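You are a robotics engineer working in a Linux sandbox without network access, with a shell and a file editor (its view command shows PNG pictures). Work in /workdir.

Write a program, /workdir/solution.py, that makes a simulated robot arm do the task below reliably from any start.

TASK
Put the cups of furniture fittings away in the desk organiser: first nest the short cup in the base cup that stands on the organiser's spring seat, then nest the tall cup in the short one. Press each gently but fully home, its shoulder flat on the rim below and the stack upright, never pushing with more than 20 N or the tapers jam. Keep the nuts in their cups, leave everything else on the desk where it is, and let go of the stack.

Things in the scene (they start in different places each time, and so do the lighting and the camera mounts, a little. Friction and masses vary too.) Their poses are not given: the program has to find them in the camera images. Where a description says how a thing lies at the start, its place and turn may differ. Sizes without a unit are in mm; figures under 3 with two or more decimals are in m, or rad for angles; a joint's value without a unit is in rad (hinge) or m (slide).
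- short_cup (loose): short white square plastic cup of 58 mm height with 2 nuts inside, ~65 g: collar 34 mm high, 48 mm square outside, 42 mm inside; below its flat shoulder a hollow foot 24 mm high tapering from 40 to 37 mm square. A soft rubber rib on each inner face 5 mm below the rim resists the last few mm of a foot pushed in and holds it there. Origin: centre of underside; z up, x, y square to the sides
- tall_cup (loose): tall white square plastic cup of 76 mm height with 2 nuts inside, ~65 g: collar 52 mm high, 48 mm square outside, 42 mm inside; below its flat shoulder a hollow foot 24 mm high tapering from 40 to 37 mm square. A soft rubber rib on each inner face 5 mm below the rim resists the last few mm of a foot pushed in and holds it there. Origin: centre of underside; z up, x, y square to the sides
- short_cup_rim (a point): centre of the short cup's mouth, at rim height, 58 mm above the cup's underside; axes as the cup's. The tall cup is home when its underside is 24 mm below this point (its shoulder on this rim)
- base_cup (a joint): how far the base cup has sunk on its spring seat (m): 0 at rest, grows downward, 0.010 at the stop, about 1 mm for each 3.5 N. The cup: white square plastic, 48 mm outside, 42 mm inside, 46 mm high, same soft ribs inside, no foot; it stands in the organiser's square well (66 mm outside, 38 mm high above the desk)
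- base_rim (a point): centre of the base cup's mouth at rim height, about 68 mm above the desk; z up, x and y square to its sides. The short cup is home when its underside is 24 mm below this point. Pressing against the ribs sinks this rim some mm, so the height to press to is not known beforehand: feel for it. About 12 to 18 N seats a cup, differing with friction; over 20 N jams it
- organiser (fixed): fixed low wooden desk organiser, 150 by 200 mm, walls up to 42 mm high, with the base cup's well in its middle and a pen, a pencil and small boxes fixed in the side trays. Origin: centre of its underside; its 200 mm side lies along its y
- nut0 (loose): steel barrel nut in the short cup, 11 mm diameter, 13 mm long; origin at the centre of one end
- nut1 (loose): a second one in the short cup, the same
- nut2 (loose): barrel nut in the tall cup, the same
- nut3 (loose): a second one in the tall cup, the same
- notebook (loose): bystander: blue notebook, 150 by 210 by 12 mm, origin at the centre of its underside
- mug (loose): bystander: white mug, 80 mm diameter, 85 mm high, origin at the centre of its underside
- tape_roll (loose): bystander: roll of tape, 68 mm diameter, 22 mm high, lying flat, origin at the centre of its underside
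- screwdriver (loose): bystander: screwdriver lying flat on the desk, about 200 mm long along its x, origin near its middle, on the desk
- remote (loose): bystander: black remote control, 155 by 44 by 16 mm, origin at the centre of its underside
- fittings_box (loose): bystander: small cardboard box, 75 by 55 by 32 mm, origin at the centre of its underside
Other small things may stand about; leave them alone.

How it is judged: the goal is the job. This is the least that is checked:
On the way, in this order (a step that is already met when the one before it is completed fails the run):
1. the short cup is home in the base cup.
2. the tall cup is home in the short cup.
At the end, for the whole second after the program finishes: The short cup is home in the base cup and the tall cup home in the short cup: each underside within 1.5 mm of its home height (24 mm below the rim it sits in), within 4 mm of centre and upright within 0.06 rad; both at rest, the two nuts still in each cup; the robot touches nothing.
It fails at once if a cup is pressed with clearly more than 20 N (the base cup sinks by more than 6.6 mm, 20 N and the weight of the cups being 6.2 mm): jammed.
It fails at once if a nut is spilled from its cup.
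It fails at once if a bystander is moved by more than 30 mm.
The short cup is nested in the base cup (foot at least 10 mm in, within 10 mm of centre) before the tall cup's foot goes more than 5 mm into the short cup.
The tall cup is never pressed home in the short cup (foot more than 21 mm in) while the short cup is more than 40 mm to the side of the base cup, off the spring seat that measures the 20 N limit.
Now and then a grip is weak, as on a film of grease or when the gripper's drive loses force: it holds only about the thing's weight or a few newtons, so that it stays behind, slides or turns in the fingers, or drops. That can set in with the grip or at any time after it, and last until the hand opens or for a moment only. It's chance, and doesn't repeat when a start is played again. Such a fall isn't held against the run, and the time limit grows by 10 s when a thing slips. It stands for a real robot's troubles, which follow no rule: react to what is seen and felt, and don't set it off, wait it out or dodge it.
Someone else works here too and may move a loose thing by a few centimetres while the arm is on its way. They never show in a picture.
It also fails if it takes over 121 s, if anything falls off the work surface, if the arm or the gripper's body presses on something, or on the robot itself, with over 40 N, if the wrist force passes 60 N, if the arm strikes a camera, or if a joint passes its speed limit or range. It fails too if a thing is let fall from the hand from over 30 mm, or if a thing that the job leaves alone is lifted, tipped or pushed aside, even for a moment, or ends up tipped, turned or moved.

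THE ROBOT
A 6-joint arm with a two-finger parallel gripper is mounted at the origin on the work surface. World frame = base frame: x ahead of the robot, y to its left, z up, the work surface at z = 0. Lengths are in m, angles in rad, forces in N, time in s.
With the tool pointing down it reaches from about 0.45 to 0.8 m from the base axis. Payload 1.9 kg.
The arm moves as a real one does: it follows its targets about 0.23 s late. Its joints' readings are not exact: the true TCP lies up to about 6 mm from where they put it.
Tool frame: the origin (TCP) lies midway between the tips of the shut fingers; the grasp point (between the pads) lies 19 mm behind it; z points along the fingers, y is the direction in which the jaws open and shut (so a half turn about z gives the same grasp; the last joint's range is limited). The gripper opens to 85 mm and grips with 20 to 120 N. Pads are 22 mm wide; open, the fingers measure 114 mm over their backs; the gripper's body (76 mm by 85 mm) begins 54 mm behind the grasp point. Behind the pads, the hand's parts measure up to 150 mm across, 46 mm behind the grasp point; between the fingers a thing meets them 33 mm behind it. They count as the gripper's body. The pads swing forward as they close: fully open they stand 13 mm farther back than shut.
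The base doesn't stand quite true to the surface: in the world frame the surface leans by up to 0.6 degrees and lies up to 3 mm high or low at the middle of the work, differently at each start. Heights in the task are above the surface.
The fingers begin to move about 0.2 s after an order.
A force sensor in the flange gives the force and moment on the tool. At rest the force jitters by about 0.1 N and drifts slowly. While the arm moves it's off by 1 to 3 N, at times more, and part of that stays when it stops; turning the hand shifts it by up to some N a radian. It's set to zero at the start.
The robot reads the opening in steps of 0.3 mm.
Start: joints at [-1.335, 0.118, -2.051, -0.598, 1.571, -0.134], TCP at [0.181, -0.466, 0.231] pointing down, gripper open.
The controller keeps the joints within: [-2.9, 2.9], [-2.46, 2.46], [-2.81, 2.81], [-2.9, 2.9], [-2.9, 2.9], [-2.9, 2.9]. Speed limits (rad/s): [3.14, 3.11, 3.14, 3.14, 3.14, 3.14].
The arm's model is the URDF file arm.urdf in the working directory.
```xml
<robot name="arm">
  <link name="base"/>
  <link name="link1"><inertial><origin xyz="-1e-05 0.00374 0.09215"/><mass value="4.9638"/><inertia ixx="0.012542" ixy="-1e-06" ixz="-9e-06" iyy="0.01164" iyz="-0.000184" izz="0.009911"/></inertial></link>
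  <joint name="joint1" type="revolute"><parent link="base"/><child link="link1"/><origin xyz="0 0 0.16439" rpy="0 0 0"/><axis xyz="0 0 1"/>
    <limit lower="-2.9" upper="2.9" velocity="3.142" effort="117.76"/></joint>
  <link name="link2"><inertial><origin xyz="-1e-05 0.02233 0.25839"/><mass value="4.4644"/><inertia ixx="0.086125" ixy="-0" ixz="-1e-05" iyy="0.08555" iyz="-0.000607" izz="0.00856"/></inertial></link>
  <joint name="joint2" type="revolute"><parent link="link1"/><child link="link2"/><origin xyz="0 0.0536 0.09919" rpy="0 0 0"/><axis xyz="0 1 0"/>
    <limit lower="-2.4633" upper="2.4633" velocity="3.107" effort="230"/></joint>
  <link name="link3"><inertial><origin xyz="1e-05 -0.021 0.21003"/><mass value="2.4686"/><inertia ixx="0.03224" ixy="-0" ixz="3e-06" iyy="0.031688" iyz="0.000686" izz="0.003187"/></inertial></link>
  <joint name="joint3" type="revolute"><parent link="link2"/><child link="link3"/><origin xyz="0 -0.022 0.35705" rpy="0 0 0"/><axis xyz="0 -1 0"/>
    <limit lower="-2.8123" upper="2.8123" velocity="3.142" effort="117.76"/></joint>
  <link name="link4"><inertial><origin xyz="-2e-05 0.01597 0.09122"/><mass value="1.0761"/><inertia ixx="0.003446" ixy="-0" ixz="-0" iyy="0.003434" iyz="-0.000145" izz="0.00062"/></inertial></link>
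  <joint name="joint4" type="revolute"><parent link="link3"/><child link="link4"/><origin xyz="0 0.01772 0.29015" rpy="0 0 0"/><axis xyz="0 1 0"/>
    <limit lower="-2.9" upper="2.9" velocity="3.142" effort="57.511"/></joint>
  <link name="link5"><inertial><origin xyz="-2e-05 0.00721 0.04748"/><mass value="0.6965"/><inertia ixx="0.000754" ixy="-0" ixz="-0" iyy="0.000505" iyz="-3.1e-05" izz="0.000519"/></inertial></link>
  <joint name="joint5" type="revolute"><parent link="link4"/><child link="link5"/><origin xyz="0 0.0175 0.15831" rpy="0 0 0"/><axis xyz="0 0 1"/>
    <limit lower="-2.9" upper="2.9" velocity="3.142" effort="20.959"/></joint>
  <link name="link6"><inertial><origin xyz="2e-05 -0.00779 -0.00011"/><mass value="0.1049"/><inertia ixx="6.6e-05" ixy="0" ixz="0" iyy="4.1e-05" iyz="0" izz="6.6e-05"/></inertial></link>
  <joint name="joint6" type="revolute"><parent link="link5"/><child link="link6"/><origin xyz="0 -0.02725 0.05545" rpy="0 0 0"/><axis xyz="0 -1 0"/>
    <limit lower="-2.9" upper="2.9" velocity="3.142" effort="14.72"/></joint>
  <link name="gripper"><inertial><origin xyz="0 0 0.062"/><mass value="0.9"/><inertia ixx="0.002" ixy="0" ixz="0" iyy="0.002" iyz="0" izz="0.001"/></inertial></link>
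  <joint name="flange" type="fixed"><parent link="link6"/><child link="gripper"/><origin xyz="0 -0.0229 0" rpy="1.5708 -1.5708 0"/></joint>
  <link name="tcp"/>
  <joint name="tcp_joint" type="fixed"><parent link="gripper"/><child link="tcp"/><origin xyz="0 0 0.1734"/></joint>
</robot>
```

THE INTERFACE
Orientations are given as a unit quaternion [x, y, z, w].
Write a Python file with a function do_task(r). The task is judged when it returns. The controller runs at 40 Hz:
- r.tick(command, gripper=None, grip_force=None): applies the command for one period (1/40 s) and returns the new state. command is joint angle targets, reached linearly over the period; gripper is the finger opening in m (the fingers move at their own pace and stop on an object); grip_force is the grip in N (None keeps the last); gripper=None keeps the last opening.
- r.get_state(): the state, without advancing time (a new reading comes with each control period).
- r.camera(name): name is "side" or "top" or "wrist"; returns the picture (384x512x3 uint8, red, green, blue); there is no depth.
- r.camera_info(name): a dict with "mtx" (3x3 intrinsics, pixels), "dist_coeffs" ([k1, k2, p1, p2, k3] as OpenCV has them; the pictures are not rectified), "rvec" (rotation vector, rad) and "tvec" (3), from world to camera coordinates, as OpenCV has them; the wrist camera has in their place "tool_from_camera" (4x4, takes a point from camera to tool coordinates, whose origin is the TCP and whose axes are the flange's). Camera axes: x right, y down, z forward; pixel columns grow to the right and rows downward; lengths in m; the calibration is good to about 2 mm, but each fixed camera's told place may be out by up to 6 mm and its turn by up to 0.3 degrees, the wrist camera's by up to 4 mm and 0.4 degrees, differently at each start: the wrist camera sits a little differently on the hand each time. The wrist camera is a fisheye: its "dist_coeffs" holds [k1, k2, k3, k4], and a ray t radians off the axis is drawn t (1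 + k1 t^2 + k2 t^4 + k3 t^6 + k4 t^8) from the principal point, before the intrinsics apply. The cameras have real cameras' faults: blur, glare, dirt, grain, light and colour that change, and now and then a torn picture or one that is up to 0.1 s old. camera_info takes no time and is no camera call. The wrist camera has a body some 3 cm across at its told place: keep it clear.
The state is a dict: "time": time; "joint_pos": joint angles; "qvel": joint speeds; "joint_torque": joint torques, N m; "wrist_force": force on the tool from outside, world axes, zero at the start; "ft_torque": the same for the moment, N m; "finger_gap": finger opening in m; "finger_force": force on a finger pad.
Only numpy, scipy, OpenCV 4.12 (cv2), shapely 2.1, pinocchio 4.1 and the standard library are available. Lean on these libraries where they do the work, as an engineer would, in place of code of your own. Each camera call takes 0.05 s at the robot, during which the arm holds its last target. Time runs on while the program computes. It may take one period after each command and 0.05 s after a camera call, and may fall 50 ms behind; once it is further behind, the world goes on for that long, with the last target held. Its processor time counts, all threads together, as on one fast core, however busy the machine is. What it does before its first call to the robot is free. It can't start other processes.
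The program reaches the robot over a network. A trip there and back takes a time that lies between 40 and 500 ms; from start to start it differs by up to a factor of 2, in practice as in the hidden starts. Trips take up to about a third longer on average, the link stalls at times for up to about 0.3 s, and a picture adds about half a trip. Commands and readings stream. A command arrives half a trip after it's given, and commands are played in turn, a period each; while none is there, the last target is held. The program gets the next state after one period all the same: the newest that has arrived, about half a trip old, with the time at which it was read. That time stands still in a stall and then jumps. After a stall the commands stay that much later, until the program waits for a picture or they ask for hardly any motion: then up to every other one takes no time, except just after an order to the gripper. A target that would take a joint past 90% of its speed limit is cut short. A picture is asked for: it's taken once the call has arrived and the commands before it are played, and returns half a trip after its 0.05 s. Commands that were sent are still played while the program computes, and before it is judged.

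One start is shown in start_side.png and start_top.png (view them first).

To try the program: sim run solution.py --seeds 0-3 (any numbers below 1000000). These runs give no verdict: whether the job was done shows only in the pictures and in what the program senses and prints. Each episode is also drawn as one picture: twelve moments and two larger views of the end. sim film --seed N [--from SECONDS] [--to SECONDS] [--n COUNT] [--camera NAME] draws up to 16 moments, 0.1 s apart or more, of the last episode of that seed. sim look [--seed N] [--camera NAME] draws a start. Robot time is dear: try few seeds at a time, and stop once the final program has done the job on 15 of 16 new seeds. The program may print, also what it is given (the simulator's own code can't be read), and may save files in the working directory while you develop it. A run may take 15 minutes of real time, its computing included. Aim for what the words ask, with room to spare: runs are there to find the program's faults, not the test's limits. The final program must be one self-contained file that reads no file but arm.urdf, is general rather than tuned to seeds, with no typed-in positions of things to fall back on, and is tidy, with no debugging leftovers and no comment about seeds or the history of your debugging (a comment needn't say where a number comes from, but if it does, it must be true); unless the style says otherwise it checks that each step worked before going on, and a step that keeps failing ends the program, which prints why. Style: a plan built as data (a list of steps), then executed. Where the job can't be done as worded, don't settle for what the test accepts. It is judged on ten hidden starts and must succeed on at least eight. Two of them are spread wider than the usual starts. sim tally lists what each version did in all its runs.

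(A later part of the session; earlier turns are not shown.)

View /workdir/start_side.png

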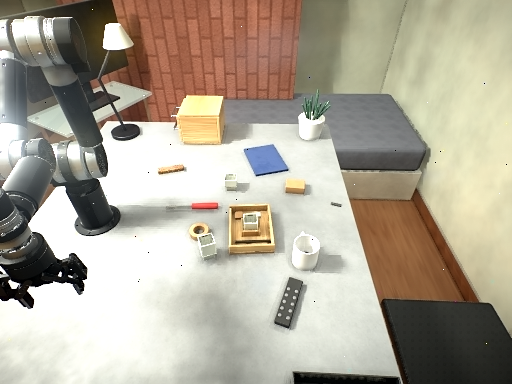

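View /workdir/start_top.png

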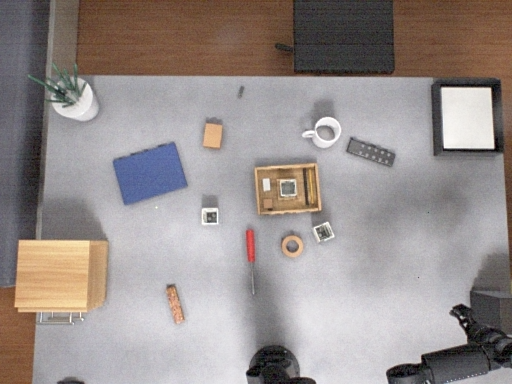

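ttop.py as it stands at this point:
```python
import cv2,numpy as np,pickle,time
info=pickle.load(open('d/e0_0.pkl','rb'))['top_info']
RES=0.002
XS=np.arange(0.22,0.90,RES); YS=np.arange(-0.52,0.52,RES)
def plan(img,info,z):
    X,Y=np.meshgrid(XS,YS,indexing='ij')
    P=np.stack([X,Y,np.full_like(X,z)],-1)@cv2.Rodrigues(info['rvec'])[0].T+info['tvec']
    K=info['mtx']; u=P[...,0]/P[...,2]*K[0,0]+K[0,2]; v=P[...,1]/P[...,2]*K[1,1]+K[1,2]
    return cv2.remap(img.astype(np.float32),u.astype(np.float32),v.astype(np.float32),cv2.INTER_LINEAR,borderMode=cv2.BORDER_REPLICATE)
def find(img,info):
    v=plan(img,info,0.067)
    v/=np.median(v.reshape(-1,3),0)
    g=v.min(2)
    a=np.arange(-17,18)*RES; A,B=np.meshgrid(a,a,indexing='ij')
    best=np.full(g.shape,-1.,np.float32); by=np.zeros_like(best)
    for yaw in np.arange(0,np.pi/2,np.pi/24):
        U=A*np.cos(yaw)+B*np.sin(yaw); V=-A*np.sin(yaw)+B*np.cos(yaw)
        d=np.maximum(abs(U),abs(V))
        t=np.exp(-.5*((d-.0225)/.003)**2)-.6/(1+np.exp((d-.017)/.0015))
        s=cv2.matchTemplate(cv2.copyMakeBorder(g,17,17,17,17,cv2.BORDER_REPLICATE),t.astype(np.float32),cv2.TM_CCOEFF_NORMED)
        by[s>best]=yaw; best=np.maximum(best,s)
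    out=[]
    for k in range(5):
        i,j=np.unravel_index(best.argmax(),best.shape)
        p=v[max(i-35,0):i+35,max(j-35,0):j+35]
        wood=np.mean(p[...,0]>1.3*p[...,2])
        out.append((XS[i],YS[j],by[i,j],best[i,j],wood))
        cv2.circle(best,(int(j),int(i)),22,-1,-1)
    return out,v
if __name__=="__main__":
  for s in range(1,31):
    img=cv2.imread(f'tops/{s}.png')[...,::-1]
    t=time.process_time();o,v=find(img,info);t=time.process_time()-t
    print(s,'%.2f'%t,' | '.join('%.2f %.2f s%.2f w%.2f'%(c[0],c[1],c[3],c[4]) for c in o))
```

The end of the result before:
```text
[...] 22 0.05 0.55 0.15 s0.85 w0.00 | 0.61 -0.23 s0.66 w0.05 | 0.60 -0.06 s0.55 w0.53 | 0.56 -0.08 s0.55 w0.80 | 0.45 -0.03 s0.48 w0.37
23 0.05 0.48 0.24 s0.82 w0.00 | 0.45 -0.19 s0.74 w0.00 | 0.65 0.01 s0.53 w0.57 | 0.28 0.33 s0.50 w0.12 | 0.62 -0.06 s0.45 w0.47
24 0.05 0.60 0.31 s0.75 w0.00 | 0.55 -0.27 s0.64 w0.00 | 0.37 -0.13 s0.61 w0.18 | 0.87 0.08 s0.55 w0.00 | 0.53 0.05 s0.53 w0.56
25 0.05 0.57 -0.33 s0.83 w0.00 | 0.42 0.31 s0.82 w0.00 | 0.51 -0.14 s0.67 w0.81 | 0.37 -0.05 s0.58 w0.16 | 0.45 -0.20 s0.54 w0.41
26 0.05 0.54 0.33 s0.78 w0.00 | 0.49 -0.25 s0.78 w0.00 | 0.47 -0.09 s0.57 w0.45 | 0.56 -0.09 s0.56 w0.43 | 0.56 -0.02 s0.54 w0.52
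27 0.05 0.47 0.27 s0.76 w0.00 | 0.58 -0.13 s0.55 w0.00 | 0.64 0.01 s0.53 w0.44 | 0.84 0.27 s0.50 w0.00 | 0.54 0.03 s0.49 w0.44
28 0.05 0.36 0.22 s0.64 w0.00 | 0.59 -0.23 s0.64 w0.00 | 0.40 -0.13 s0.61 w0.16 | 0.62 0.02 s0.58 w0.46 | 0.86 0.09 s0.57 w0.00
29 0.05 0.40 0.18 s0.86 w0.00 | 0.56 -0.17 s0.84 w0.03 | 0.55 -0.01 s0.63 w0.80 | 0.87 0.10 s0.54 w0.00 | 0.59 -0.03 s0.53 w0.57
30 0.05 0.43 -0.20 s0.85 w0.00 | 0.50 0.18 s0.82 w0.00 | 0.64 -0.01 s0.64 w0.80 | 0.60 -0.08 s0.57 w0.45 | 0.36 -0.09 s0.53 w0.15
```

```bash
cd /workdir; python3 -c "
import cv2,numpy as np
ims=[cv2.imread(f'tops/{i}.png')[80:300,120:430] for i in (9,11,20,27,28,24)]
ims=[cv2.resize(i,None,fx=2,fy=2,interpolation=cv2.INTER_CUBIC) for i in ims]
cv2.imwrite('m.png',np.vstack([np.hstack(ims[0:3]),np.hstack(ims[3:6])]))"
```

View /workdir/m.png

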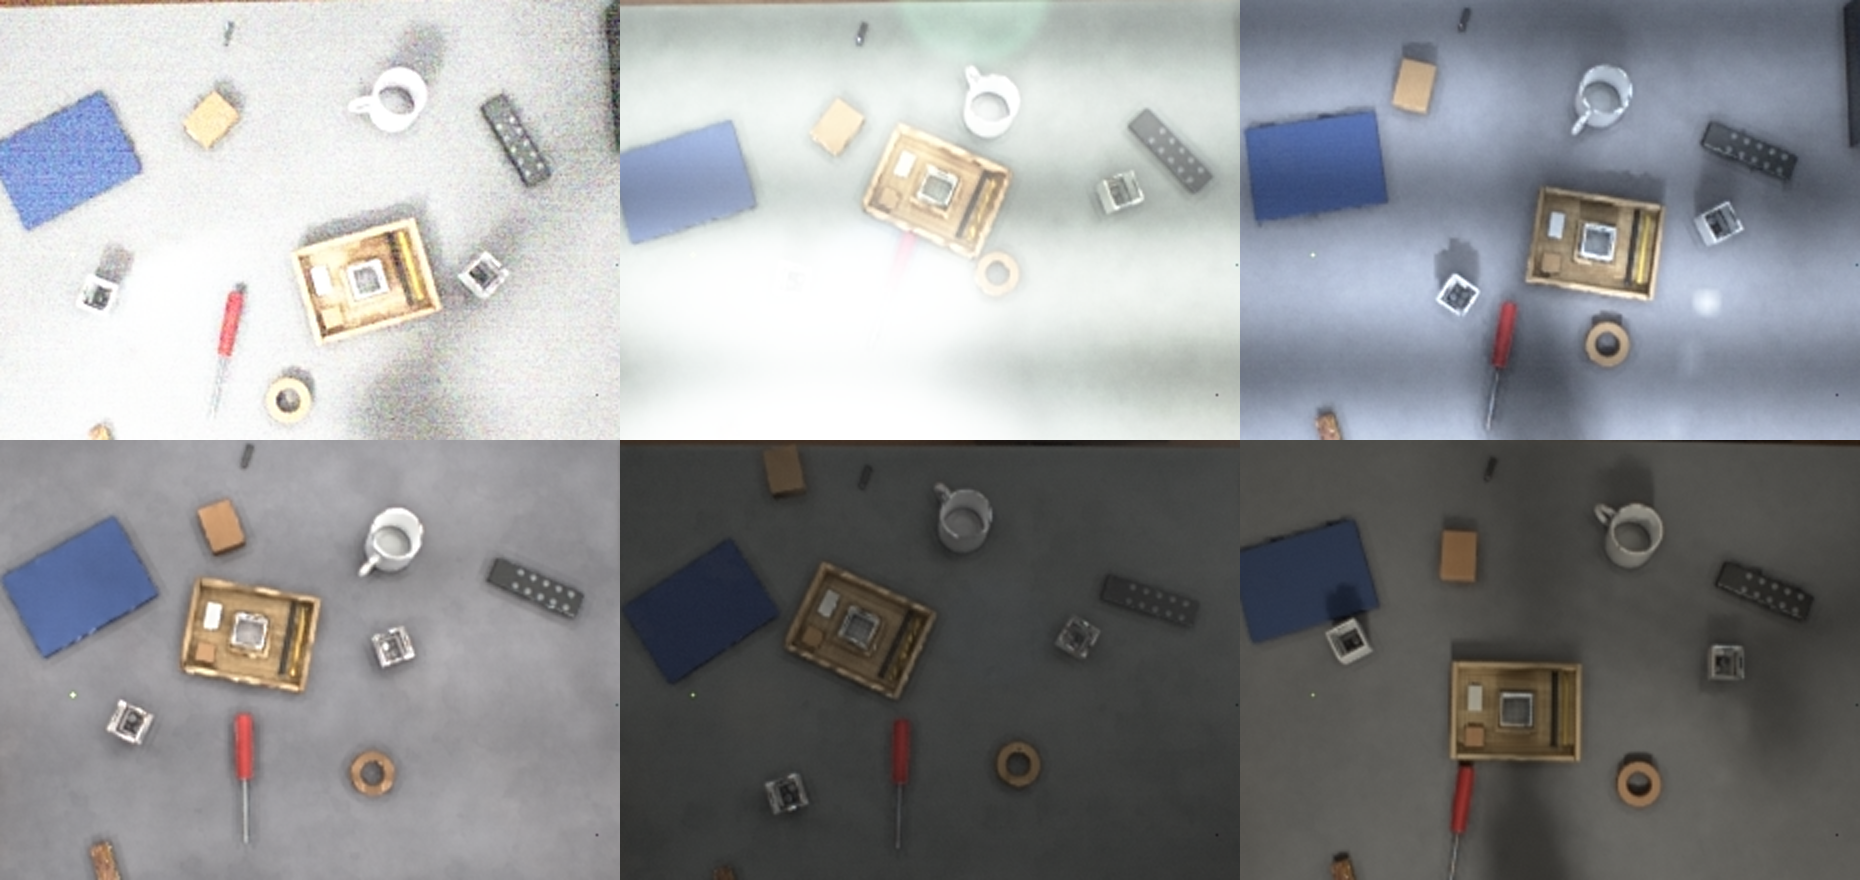

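```bash
cd /workdir; cat > lib0.py <<'E'
import numpy as np, pinocchio as pin, cv2
DT=1/40
def down(p,yaw):
    c,s=np.cos(yaw),np.sin(yaw)
    T=np.eye(4); T[:3,:3]=[[c,s,0],[s,-c,0],[0,0,-1]]; T[:3,3]=p; return T
class Arm:
    def __init__(s,r):
        s.r=r; s.m=pin.buildModelFromUrdf("arm.urdf"); s.d=s.m.createData(); s.f=s.m.getFrameId("tcp")
        s.st=r.get_state(); s.q=np.array(s.st["joint_pos"]); T=s.fk(s.q); s.p=T[:3,3].copy(); s.yaw=np.arctan2(T[1,0],T[0,0]); s.log=[]
    def fk(s,q):
        pin.framesForwardKinematics(s.m,s.d,np.asarray(q)); return s.d.oMf[s.f].homogeneous.copy()
    def ik(s,T,q):
        q=q.copy(); G=pin.SE3(T)
        for _ in range(30):
            pin.framesForwardKinematics(s.m,s.d,q)
            e=pin.log6(s.d.oMf[s.f].actInv(G)).vector
            if np.linalg.norm(e)<1e-6: break
            J=pin.computeFrameJacobian(s.m,s.d,q,s.f)
            q+=np.linalg.solve(J.T@J+1e-6*np.eye(6),J.T@e)
        return q
    def tick(s,**k):
        s.st=s.r.tick(s.q,**k); s.log.append((s.p.copy(),s.st))
    def move(s,p,yaw,v=0.35):
        p0,y0=s.p.copy(),s.yaw; p=np.array(p)
        T=max(0.4,1.5*np.linalg.norm(p-p0)/v,1.5*abs(yaw-y0)/1.5); n=int(T/DT)
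        for i in range(1,n+1):
            u=i/n; u=u*u*(3-2*u); s.p=p0+(p-p0)*u; s.yaw=y0+(yaw-y0)*u
            s.q=s.ik(down(s.p,s.yaw),s.q); s.tick()
    def settle(s):
        for i in range(80):
            s.tick()
            if np.abs(s.st["joint_pos"]-s.q).max()<6e-4 and np.abs(s.st["qvel"]).max()<0.01: break
E
cat > e1.py <<'E'
import sys; sys.path.insert(0,"/workdir")
import numpy as np, pickle, os
from lib0 import *
exec(open("ttop.py").read().split("if __name__")[0])
def do_task(r):
    a=Arm(r); print(a.p,a.yaw)
    ti=r.camera_info("top"); img=r.camera("top"); out={"top":img,"top_info":ti,"side":r.camera("side"),"side_info":r.camera_info("side"),"wi":r.camera_info("wrist"),"shots":[]}
    c,v=find(img,ti)
    cups=[k for k in c if k[4]<0.1][:2]; base=max(c,key=lambda k:k[4])
    cups.sort(key=lambda k:k[1])
    for k in (cups[0],base,cups[1]):
        yaw=(k[2]+np.pi/4)%(np.pi/2)-np.pi/4
        for z in (0.22,0.15,0.11):
            a.move([k[0],k[1],z],yaw); a.settle(); im=r.camera("wrist"); st=r.get_state()
            out["shots"].append((im,a.fk(st["joint_pos"]),k)); print(st["time"],a.q.round(2),(a.fk(st["joint_pos"])[:3,3]-a.p).round(4),st["wrist_force"].round(1))
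        a.move([k[0],k[1],0.2],yaw)
    out["log"]=a.log
    pickle.dump(out,open(f"d/e1_{len(os.listdir('d'))}.pkl","wb"))
E
sim run e1.py --seeds 1; sim run e1.py --seeds 3;  sim run e1.py --seeds 5; ls d
```

```text
seed 1: ran (23.82 s, 0.06 s of it while the program computed)
  peaks (forces smoothed over 0.04 s; joint_speed as a share of its limit): {'wrist_N': 1.76, 'joint_speed': 0.34}
  printed:
    [ 0.18067025 -0.46594441  0.23078218] -1.2010103163180053
    4.4083 [-0.38  0.41 -1.7  -0.54  1.57 -0.25] [-0. -0.  0.] [ 2.   6.3 -0.5]
    6.325 [-0.38  0.53 -1.8  -0.76  1.57 -0.25] [0. 0. 0.] [1.8 5.7 0.4]
    8.1333 [-0.38  0.61 -1.84 -0.87  1.57 -0.25] [0. 0. 0.] [2.4 5.7 0.6]
    11.3417 [ 0.11  0.46 -1.62 -0.51  1.57 -0.28] [-0. -0. -0.] [ 1.7  8.4 -0.2]
    13.2333 [ 0.11  0.57 -1.72 -0.72  1.57 -0.28] [0. 0. 0.] [0.9 8.7 0.9]
    15.0 [ 0.11  0.65 -1.75 -0.83  1.57 -0.28] [0. 0. 0.] [1.2 8.8 0. ]
    18.0083 [ 0.45  0.1  -2.12 -0.65  1.57 -0.08] [-0. -0. -0.] [0.9 9.5 0.1]
    20.0333 [ 0.45  0.27 -2.23 -0.94  1.57 -0.08] [0. 0. 0.] [0.9 8.4 0.1]
    21.775 [ 0.45  0.4  -2.28 -1.11  1.57 -0.08] [0. 0. 0.] [1.  8.9 0.3]
seed 1 drawn, picture: /workdir/pics/film_2_1.png
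1 run
seed 3: ran (23.59 s, 0.06 s of it while the program computed)
  peaks (forces smoothed over 0.04 s; joint_speed as a share of its limit): {'wrist_N': 1.79, 'joint_speed': 0.48}
  printed:
    [ 0.18067854 -0.46594034  0.23078017] -1.200994677933799
    4.2167 [-0.59  0.52 -1.52 -0.47  1.57 -0.86] [-0. -0.  0.] [-3.  -0.2 -0.9]
    6.1333 [-0.59  0.62 -1.62 -0.67  1.57 -0.86] [ 0. -0.  0.] [-1.7  0.1 -0.5]
    8.0167 [-0.59  0.7  -1.65 -0.78  1.57 -0.86] [ 0. -0.  0.] [-2.3 -0.6 -0.5]
    10.8917 [-0.28  0.34 -1.8  -0.57  1.57  0.11] [-0. -0. -0.] [-1.6 -0.1 -1. ]
    12.95 [-0.28  0.47 -1.9  -0.8   1.57  0.11] [ 0. -0.  0.] [-1.3  0.2 -1. ]
    14.7667 [-0.28  0.56 -1.94 -0.93  1.57  0.11] [ 0. -0.  0.] [-1.9  0.4 -0.8]
    17.7667 [ 0.08  0.46 -1.62 -0.51  1.57  0.21] [-0. -0.  0.] [-1.6  0.6 -0.3]
    19.7417 [ 0.08  0.57 -1.72 -0.72  1.57  0.21] [0. 0. 0.] [-1.7 -0.1 -0.2]
    21.5917 [ 0.08  0.65 -1.75 -0.83  1.57  0.21] [0. 0. 0.] [-1.9 -0.1 -0.3]
seed 3 drawn, picture: /workdir/pics/film_3_3.png
1 run
seed 5: ran (21.45 s, 0.05 s of it while the program computed)
  peaks (forces smoothed over 0.04 s; joint_speed as a share of its limit): {'wrist_N': 1.72, 'joint_speed': 0.5}
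  printed:
    [ 0.18067594 -0.46594243  0.23078511] -1.2009958398966147
    3.975 [-0.44  0.17 -2.04 -0.63  1.57 -0.96] [-0. -0.  0.] [-2.1 -5.6 -0.3]
    5.7083 [-0.44  0.33 -2.15 -0.91  1.57 -0.96] [0.     0.     0.0001] [-1.1 -5.3  0.5]
    7.35 [-0.44  0.44 -2.19 -1.06  1.57 -0.96] [0.     0.     0.0001] [-1.5 -5.4 -0.1]
    10.2583 [ 0.01  0.46 -1.62 -0.51  1.57  0.28] [-0. -0. -0.] [-1.5 -2.6 -0.2]
    11.925 [ 0.01  0.57 -1.72 -0.72  1.57  0.28] [0.     0.     0.0001] [-1.8 -2.1  0. ]
    13.5083 [ 0.01  0.65 -1.75 -0.83  1.57  0.28] [0.     0.     0.0001] [-1.9 -2.8 -0. ]
    16.0417 [ 0.19  0.1  -2.12 -0.65  1.57  0.98] [ 0. -0. -0.] [-0.9 -1.  -0.2]
    17.825 [ 0.19  0.27 -2.24 -0.94  1.57  0.98] [0. 0. 0.] [-1.2 -0.8 -0.2]
    19.525 [ 0.19  0.39 -2.29 -1.11  1.57  0.98] [0. 0. 0.] [-0.9 -1.3  0.5]
seed 5 drawn, picture: /workdir/pics/film_4_5.png
1 run
e0_0.pkl
e1_1.pkl
e1_2.pkl
e1_3.pkl
```

```bash
cd /workdir; python3 -c "
import cv2,numpy as np,pickle
for n in (1,2,3):
  d=pickle.load(open(f'd/e1_{n}.pkl','rb'))
  ims=[s[0] for s in d['shots']]
  print([(int(i.mean()),int(np.percentile(i,99.5))) for i in ims])
  ims=[np.clip(i*(250/np.percentile(i,99.7)),0,255).astype(np.uint8) for i in ims]
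  cv2.imwrite(f'm{n}.png',np.vstack([np.hstack(ims[0:3]),np.hstack(ims[3:6]),np.hstack(ims[6:9])])[...,::-1])"
```

View /workdir/m1.png

View /workdir/m2.png

View /workdir/m3.png

```text
[(9, 29), (8, 29), (12, 41), (9, 37), (8, 38), (8, 38), (8, 31), (8, 33), (8, 32)]
[(39, 100), (44, 114), (40, 108), (42, 106), (42, 109), (42, 111), (42, 94), (40, 90), (40, 85)]
[(7, 27), (8, 31), (7, 31), (8, 38), (8, 40), (6, 38), (6, 27), (7, 30), (8, 34)]
```

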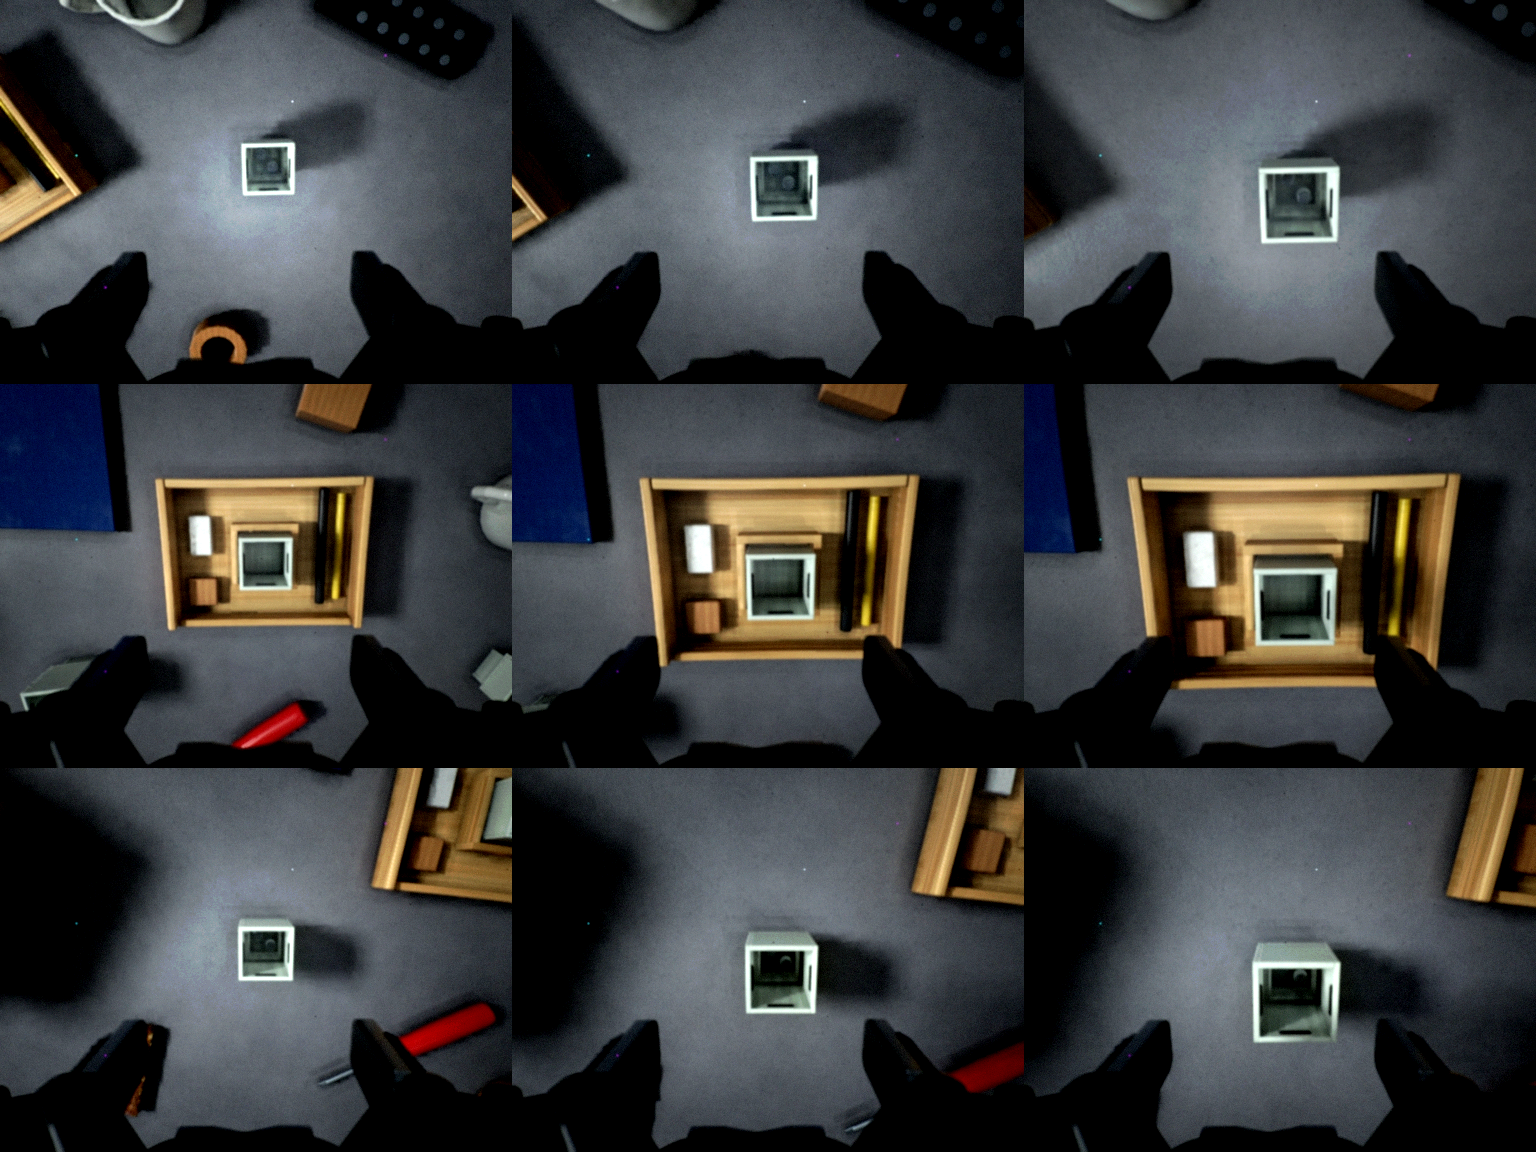

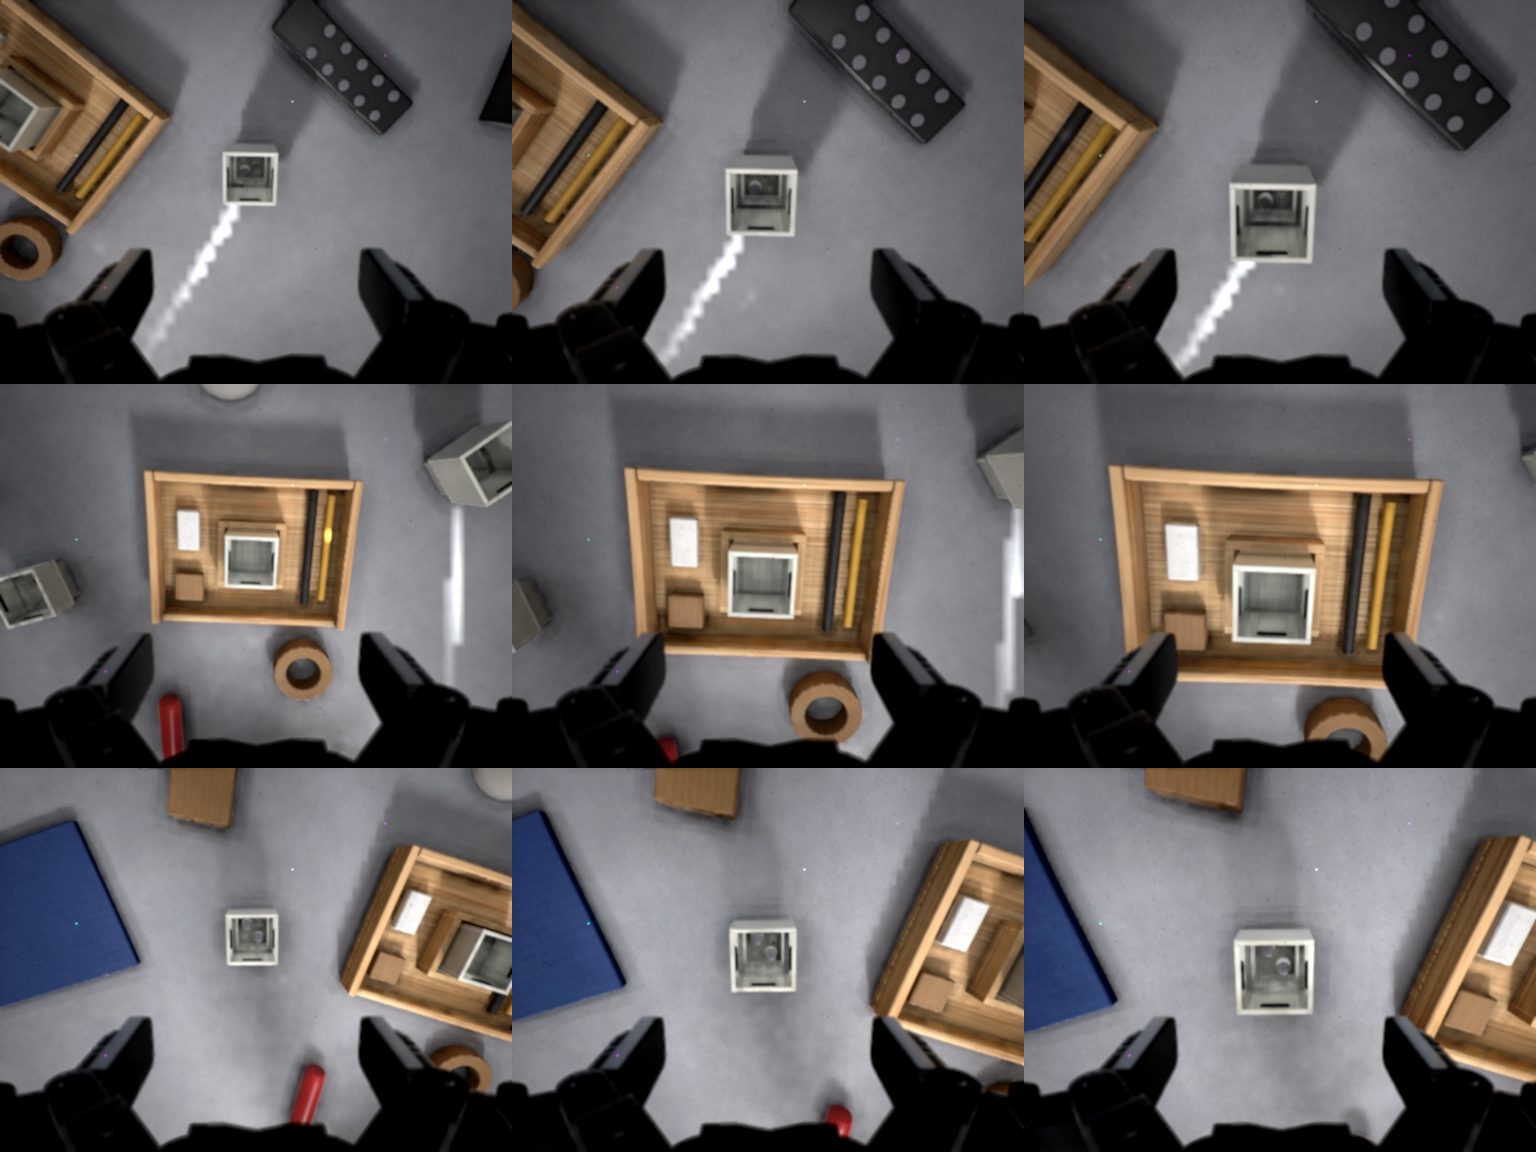

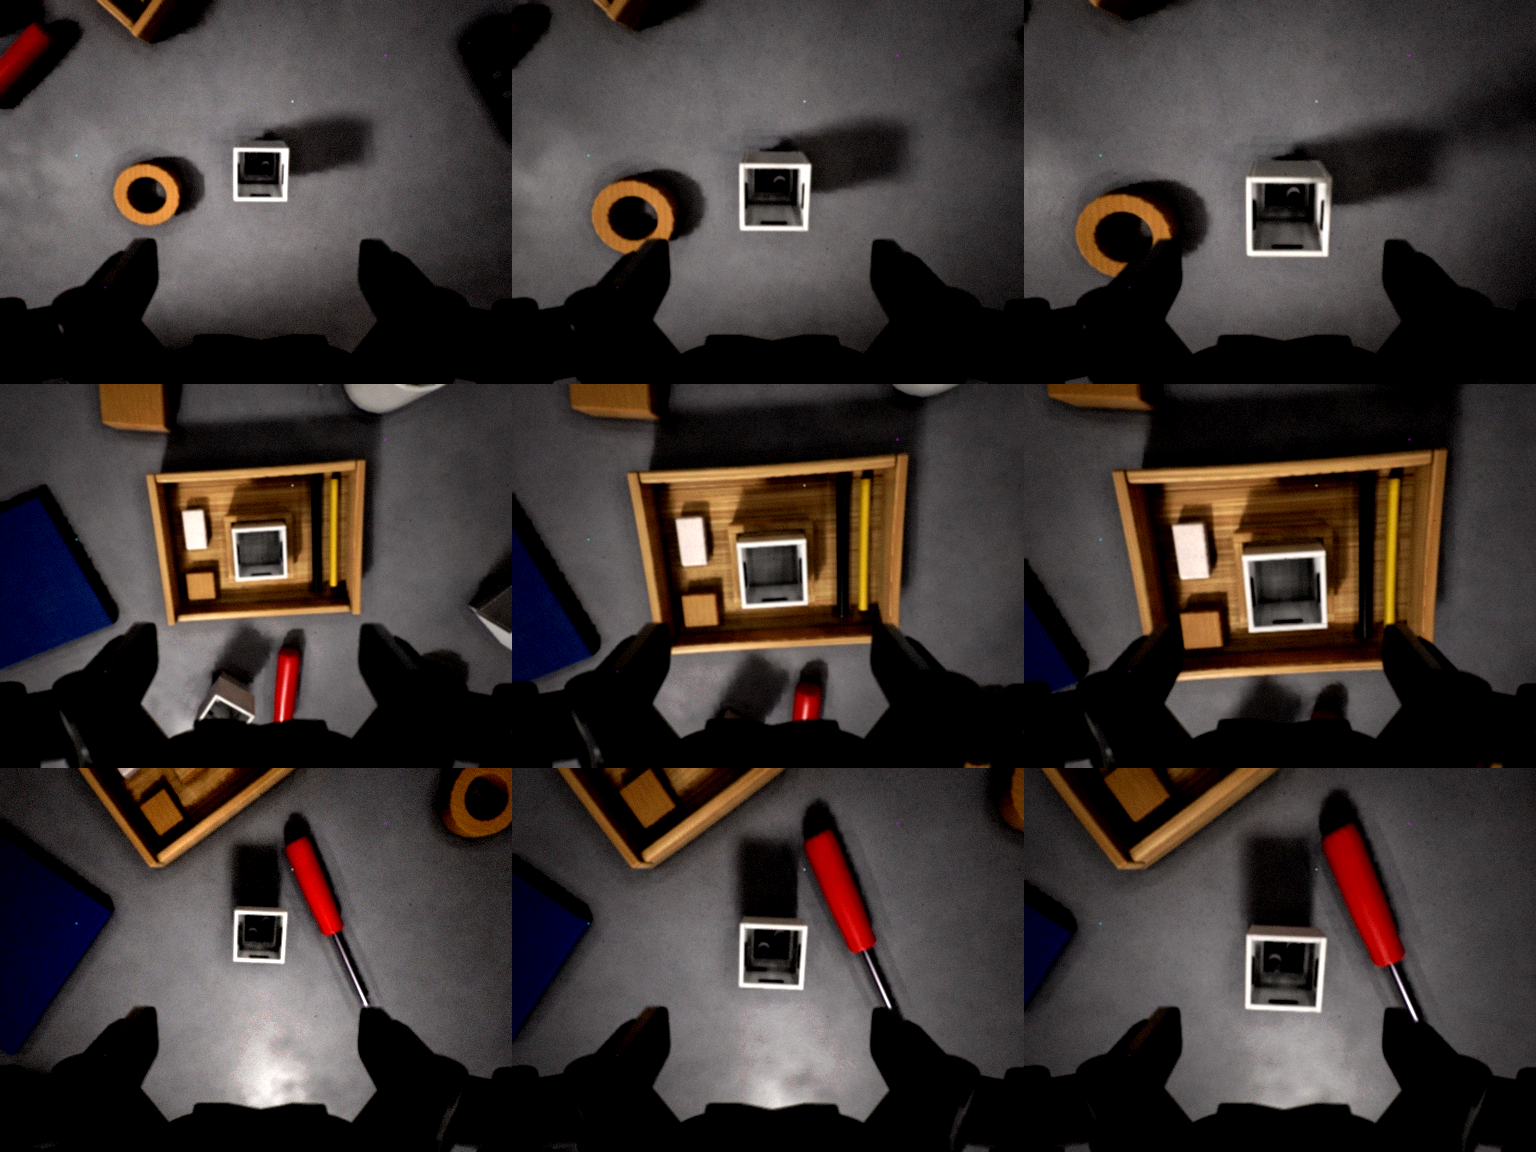

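```bash
cd /workdir; cat > vis.py <<'E'
import cv2, numpy as np
from scipy.optimize import least_squares
from scipy.spatial.transform import Rotation
RIM_MID=0.0225; WALL=0.003
def pose(xyz,yaw=0.0):
    T=np.eye(4); T[:3,:3]=Rotation.from_euler("z",yaw).as_matrix(); T[:3,3]=xyz; return T
def apply(T,p): return p@T[:3,:3].T+T[:3,3]
def yaw_of(T): return np.arctan2(T[1,0],T[0,0])
class Picture:
    def __init__(self,rgb,info,tool=None):
        self.rgb=rgb.astype(np.float32); self.info=info; self.tool=tool
        self.grey=self.rgb.mean(axis=2)
        if tool is None:
            self.from_world=np.eye(4); self.from_world[:3,:3]=cv2.Rodrigues(np.asarray(info["rvec"],float))[0]; self.from_world[:3,3]=info["tvec"]
        else: self.from_world=np.linalg.inv(tool@info["tool_from_camera"])
    def pixels(self,points):
        p=apply(self.from_world,points).reshape(-1,1,3)
        xy=p[...,:2]/np.maximum(p[...,2:],1e-3)
        K,k=np.asarray(self.info["mtx"]),np.asarray(self.info["dist_coeffs"],float)
        if self.tool is None:
            r2=(xy**2).sum(-1,keepdims=True)
            uv=xy*(1+r2*(k[0]+r2*(k[1]+r2*k[4])))*K.diagonal()[:2]+K[:2,2]
        else: uv=cv2.fisheye.distortPoints(xy,K,k)
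        return uv.reshape(points.shape[:-1]+(2,))
    def sample(self,image,points):
        return cv2.remap(image,self.pixels(points).astype(np.float32),None,cv2.INTER_LINEAR,borderMode=cv2.BORDER_REPLICATE)
    def plan(self,image,centre,half,step):
        n=[round(h/step) for h in np.broadcast_to(half,2)]
        x,y=np.meshgrid(*[np.arange(-k,k+1)*step for k in n],indexing="ij")
        pts=np.stack([x,y,0*x],-1)+centre
        return self.sample(image,pts),pts

def search_rim(pic,xy,heights,reach,yaws=np.radians(np.arange(0,90,4))):
    step=0.001; best=(-1,None)
    for z in heights:
        view,pts=pic.plan(pic.grey,np.array([*xy,z]),reach+0.035,step)
        view=cv2.GaussianBlur(np.log(view+0.2*view.mean()+1),(0,0),0.8)
        n=view.shape[0]; mid=(n-1)/2
        inside=np.linalg.norm(pts[...,:2]-xy,axis=2)<=reach
        for yaw in yaws:
            M=cv2.getRotationMatrix2D((mid,mid),-np.degrees(yaw),1)
            v=cv2.warpAffine(view,M,(n,n),borderMode=cv2.BORDER_REPLICATE)
            score=1
            for axis in (0,1):
                k=np.array([-1,-1,0,2,2,0,-1,-1],np.float32)/4
                along=np.ones(39,np.float32)/39
                ridge=cv2.sepFilter2D(v,-1,*((along,k) if axis==0 else (k,along)))
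                ridge=np.clip(ridge,0,0.5)
                score=score*np.roll(ridge,22,axis)*np.roll(ridge,-23,axis)
            score=score*inside
            i,j=np.unravel_index(score.argmax(),score.shape)
            if score[i,j]>best[0]:
                off=np.array([(i-mid)*step,(j-mid)*step,0])
                best=(score[i,j],pose(apply(pose([*xy,z],yaw),off),yaw))
    return best[0]**0.25,best[1]

NORMALS=np.repeat([[1,0,0],[0,1,0],[-1,0,0],[0,-1,0]],6,axis=0).astype(float)
TANGENTS=np.cross([0,0,1],NORMALS)
STATIONS=NORMALS*RIM_MID+TANGENTS*np.tile(np.linspace(-0.016,0.016,6),4)[:,None]
def rim_offsets(pic,rim,reach):
    step=0.00025; n=round((reach+WALL/2)/step)+1
    across=np.arange(-n,n+1)*step; along=np.linspace(-0.003,0.003,7)
    pts=STATIONS[:,None,None]+TANGENTS[:,None,None]*along[:,None,None]+NORMALS[:,None,None]*across[:,None]
    prof=pic.sample(pic.grey,apply(rim,pts).reshape(-1,len(across),3)).reshape(pts.shape[:3]).mean(1)
    slope=np.gradient(cv2.GaussianBlur(prof,(9,1),1.5),axis=1)
    w=round(WALL/step); resp=slope[:,:-w]-slope[:,w:]
    i=resp[:,1:-1].argmax(1)+1; r=np.arange(len(i))
    a,b,c=resp[r,i-1],resp[r,i],resp[r,i+1]
    off=across[i]+WALL/2+step*np.clip(0.5*(a-c)/np.minimum(a-2*b+c,-1e-9),-1,1)
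    return off,b/step*0.001/(prof.mean()+1)
def fit_rim(pic,rim,tilt=False):
    for reach in (0.003,0.002,0.0015):
        off,strength=rim_offsets(pic,rim,reach)
        w=np.sqrt(np.clip(strength/max(np.median(strength),1e-6),0,1))
        eye=np.linalg.inv(pic.from_world@rim)[:3,3]
        rays=STATIONS+NORMALS*off[:,None]-eye
        def moved(x):
            T=pose(x[:3]/1000); T[:3,:3]=Rotation.from_rotvec(np.r_[x[4:] if tilt else (0,0),x[3]]/100).as_matrix(); return T
        def miss(x):
            T=moved(x); e=(eye-T[:3,3])@T[:3,:3]; d=rays@T[:3,:3]
            hit=e-d*(e[2]/d[:,2:])
            return ((hit*NORMALS).sum(1)-RIM_MID)*1000
        x=least_squares(lambda x:w*miss(x),np.zeros(6 if tilt else 4),loss="cauchy",f_scale=0.3,xtol=1e-3,ftol=1e-3).x
        rim=rim@moved(x)
    m=miss(x)
    return rim,m,strength
E
cat > tv.py <<'E'
from vis import *
import pickle,time
np.set_printoptions(precision=2,suppress=True,linewidth=200)
for n in (1,2,3):
  d=pickle.load(open(f'd/e1_{n}.pkl','rb'))
  for im,T,k in d['shots']:
    p=Picture(im,d['wi'],T); t=time.process_time()
    s,R=search_rim(p,np.array(k[:2]),(0.056,0.067,0.078),0.06); t1=time.process_time()
    F,m,st=fit_rim(p,R); t2=time.process_time()
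    G,m2,_=fit_rim(p,F,True)
    print('%.2f'%s,R[:3,3]*1e3,F[:3,3]*1e3,'%.2f'%np.degrees(yaw_of(F)),'rms %.2f in %.2f str %.2f %.2f'%(m.std(),np.mean(abs(m)<.4),np.median(st),st.min()),np.degrees((np.linalg.inv(F)@G)[:2,2]),G[2,3].round(4),'t %.2f %.2f'%(t1-t,t2-t1))
  print()
E
python3 tv.py
```

```text
0.48 [ 588.83 -173.36   56.  ] [ 588.46 -173.14   53.22] 83.63 rms 0.10 in 1.00 str 0.65 0.39 [-2.21  0.14] 0.0537 t 0.05 0.01
0.50 [ 589.82 -173.46   56.  ] [ 588.96 -173.41   53.29] 83.62 rms 0.11 in 1.00 str 0.83 0.48 [-0.95 -0.78] 0.053 t 0.05 0.01
0.50 [ 590.82 -173.57   56.  ] [ 589.17 -173.51   53.04] 83.68 rms 0.14 in 1.00 str 0.80 0.52 [-0.41 -1.2 ] 0.0523 t 0.05 0.01
0.47 [614.51 127.47  67.  ] [613.15 126.96  62.19] 23.15 rms 0.10 in 1.00 str 0.67 0.36 [0.24 0.11] 0.0621 t 0.04 0.01
0.50 [615.43 127.88  67.  ] [613.7  126.98  62.36] 23.07 rms 0.11 in 1.00 str 0.80 0.53 [ 0.82 -0.3 ] 0.0619 t 0.05 0.01
0.50 [615.8  128.14  67.  ] [614.02 127.04  62.47] 23.09 rms 0.13 in 1.00 str 0.89 0.57 [ 1.31 -0.23] 0.0616 t 0.04 0.01
0.48 [405.34 258.59  78.  ] [404.14 257.61  73.38] 29.83 rms 0.10 in 1.00 str 0.61 0.45 [-1.01 -0.22] 0.074 t 0.04 0.01
0.50 [403.16 256.3   67.  ] [404.57 257.76  73.36] 29.87 rms 0.14 in 1.00 str 0.82 0.57 [-0.81 -0.1 ] 0.0738 t 0.04 0.01
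0.49 [402.61 256.45  67.  ] [404.81 257.89  73.17] 29.98 rms 0.23 in 0.92 str 0.90 0.22 [-1.23 -2.02] 0.0739 t 0.05 0.01

0.33 [ 572.42 -302.78   67.  ] [ 572.54 -302.52   68.52] 13.83 rms 0.13 in 1.00 str 0.49 0.21 [-1.06 -1.35] 0.0692 t 0.04 0.01
0.34 [ 572.42 -302.78   67.  ] [ 572.93 -302.94   68.27] 13.85 rms 0.35 in 0.96 str 0.54 0.11 [-0.47  0.49] 0.0685 t 0.04 0.01
0.37 [ 573.   -303.53   67.  ] [ 573.31 -303.15   68.61] 13.94 rms 0.36 in 0.96 str 0.62 0.17 [ 0.16 -0.74] 0.0685 t 0.04 0.01
0.35 [571.7  -89.31  56.  ] [572.94 -89.85  61.52] 65.13 rms 0.13 in 1.00 str 0.51 0.39 [ 0.86 -1.06] 0.061 t 0.05 0.01
0.37 [575.29 -91.07  67.  ] [573.45 -90.23  62.11] 65.01 rms 0.12 in 1.00 str 0.59 0.44 [ 0.12 -1.39] 0.0611 t 0.04 0.01
0.41 [575.29 -91.07  67.  ] [573.66 -90.42  62.11] 65.10 rms 0.12 in 1.00 str 0.66 0.48 [-0.26 -1.13] 0.0613 t 0.05 0.01
0.32 [620.41 119.77  56.  ] [619.59 120.15  52.75] 82.92 rms 0.09 in 1.00 str 0.47 0.22 [ 1.08 -0.41] 0.0525 t 0.04 0.01
0.34 [621.4  119.66  56.  ] [619.96 120.02  52.23] 82.97 rms 0.16 in 1.00 str 0.50 0.25 [1.01 0.32] 0.0525 t 0.05 0.01
0.36 [621.4  119.66  56.  ] [620.41 119.9   53.  ] 82.85 rms 0.12 in 1.00 str 0.52 0.37 [ 0.03 -0.54] 0.0526 t 0.05 0.01

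0.50 [ 491.64 -156.59   67.  ] [ 491.16 -156.03   66.84] 29.18 rms 0.10 in 1.00 str 0.79 0.57 [-1.08 -0.76] 0.0675 t 0.04 0.01
0.50 [ 491.45 -156.84   67.  ] [ 491.47 -156.19   66.79] 29.33 rms 0.11 in 1.00 str 0.91 0.66 [-0.41 -1.25] 0.0672 t 0.04 0.01
0.50 [ 491.64 -156.59   67.  ] [ 491.62 -156.25   66.81] 29.38 rms 0.36 in 0.96 str 0.96 0.11 [0.89 0.14] 0.0662 t 0.04 0.01
0.50 [626.43  72.52  56.  ] [627.65  71.89  59.47] 78.36 rms 0.10 in 1.00 str 0.80 0.55 [-1.58 -0.71] 0.0592 t 0.04 0.01
0.50 [627.16  72.12  56.  ] [628.11  71.95  60.12] 78.46 rms 0.09 in 1.00 str 0.93 0.62 [-0.3  -1.14] 0.0594 t 0.04 0.01
0.50 [627.19  72.86  56.  ] [628.47  72.01  60.66] 78.50 rms 0.12 in 1.00 str 1.11 0.82 [-0.45 -1.53] 0.0597 t 0.04 0.01
0.50 [459.56 151.48  56.  ] [458.72 153.37  51.85] 42.59 rms 0.08 in 1.00 str 0.87 0.68 [ 0.13 -0.18] 0.0517 t 0.04 0.01
0.50 [460.32 152.12  56.  ] [459.05 153.55  51.53] 42.68 rms 0.08 in 1.00 str 0.95 0.74 [-0.08 -0.27] 0.0514 t 0.04 0.01
0.50 [460.32 152.12  56.  ] [459.32 153.66  51.82] 42.62 rms 0.07 in 1.00 str 1.05 0.78 [ 0.02 -0.38] 0.0516 t 0.04 0.01
```

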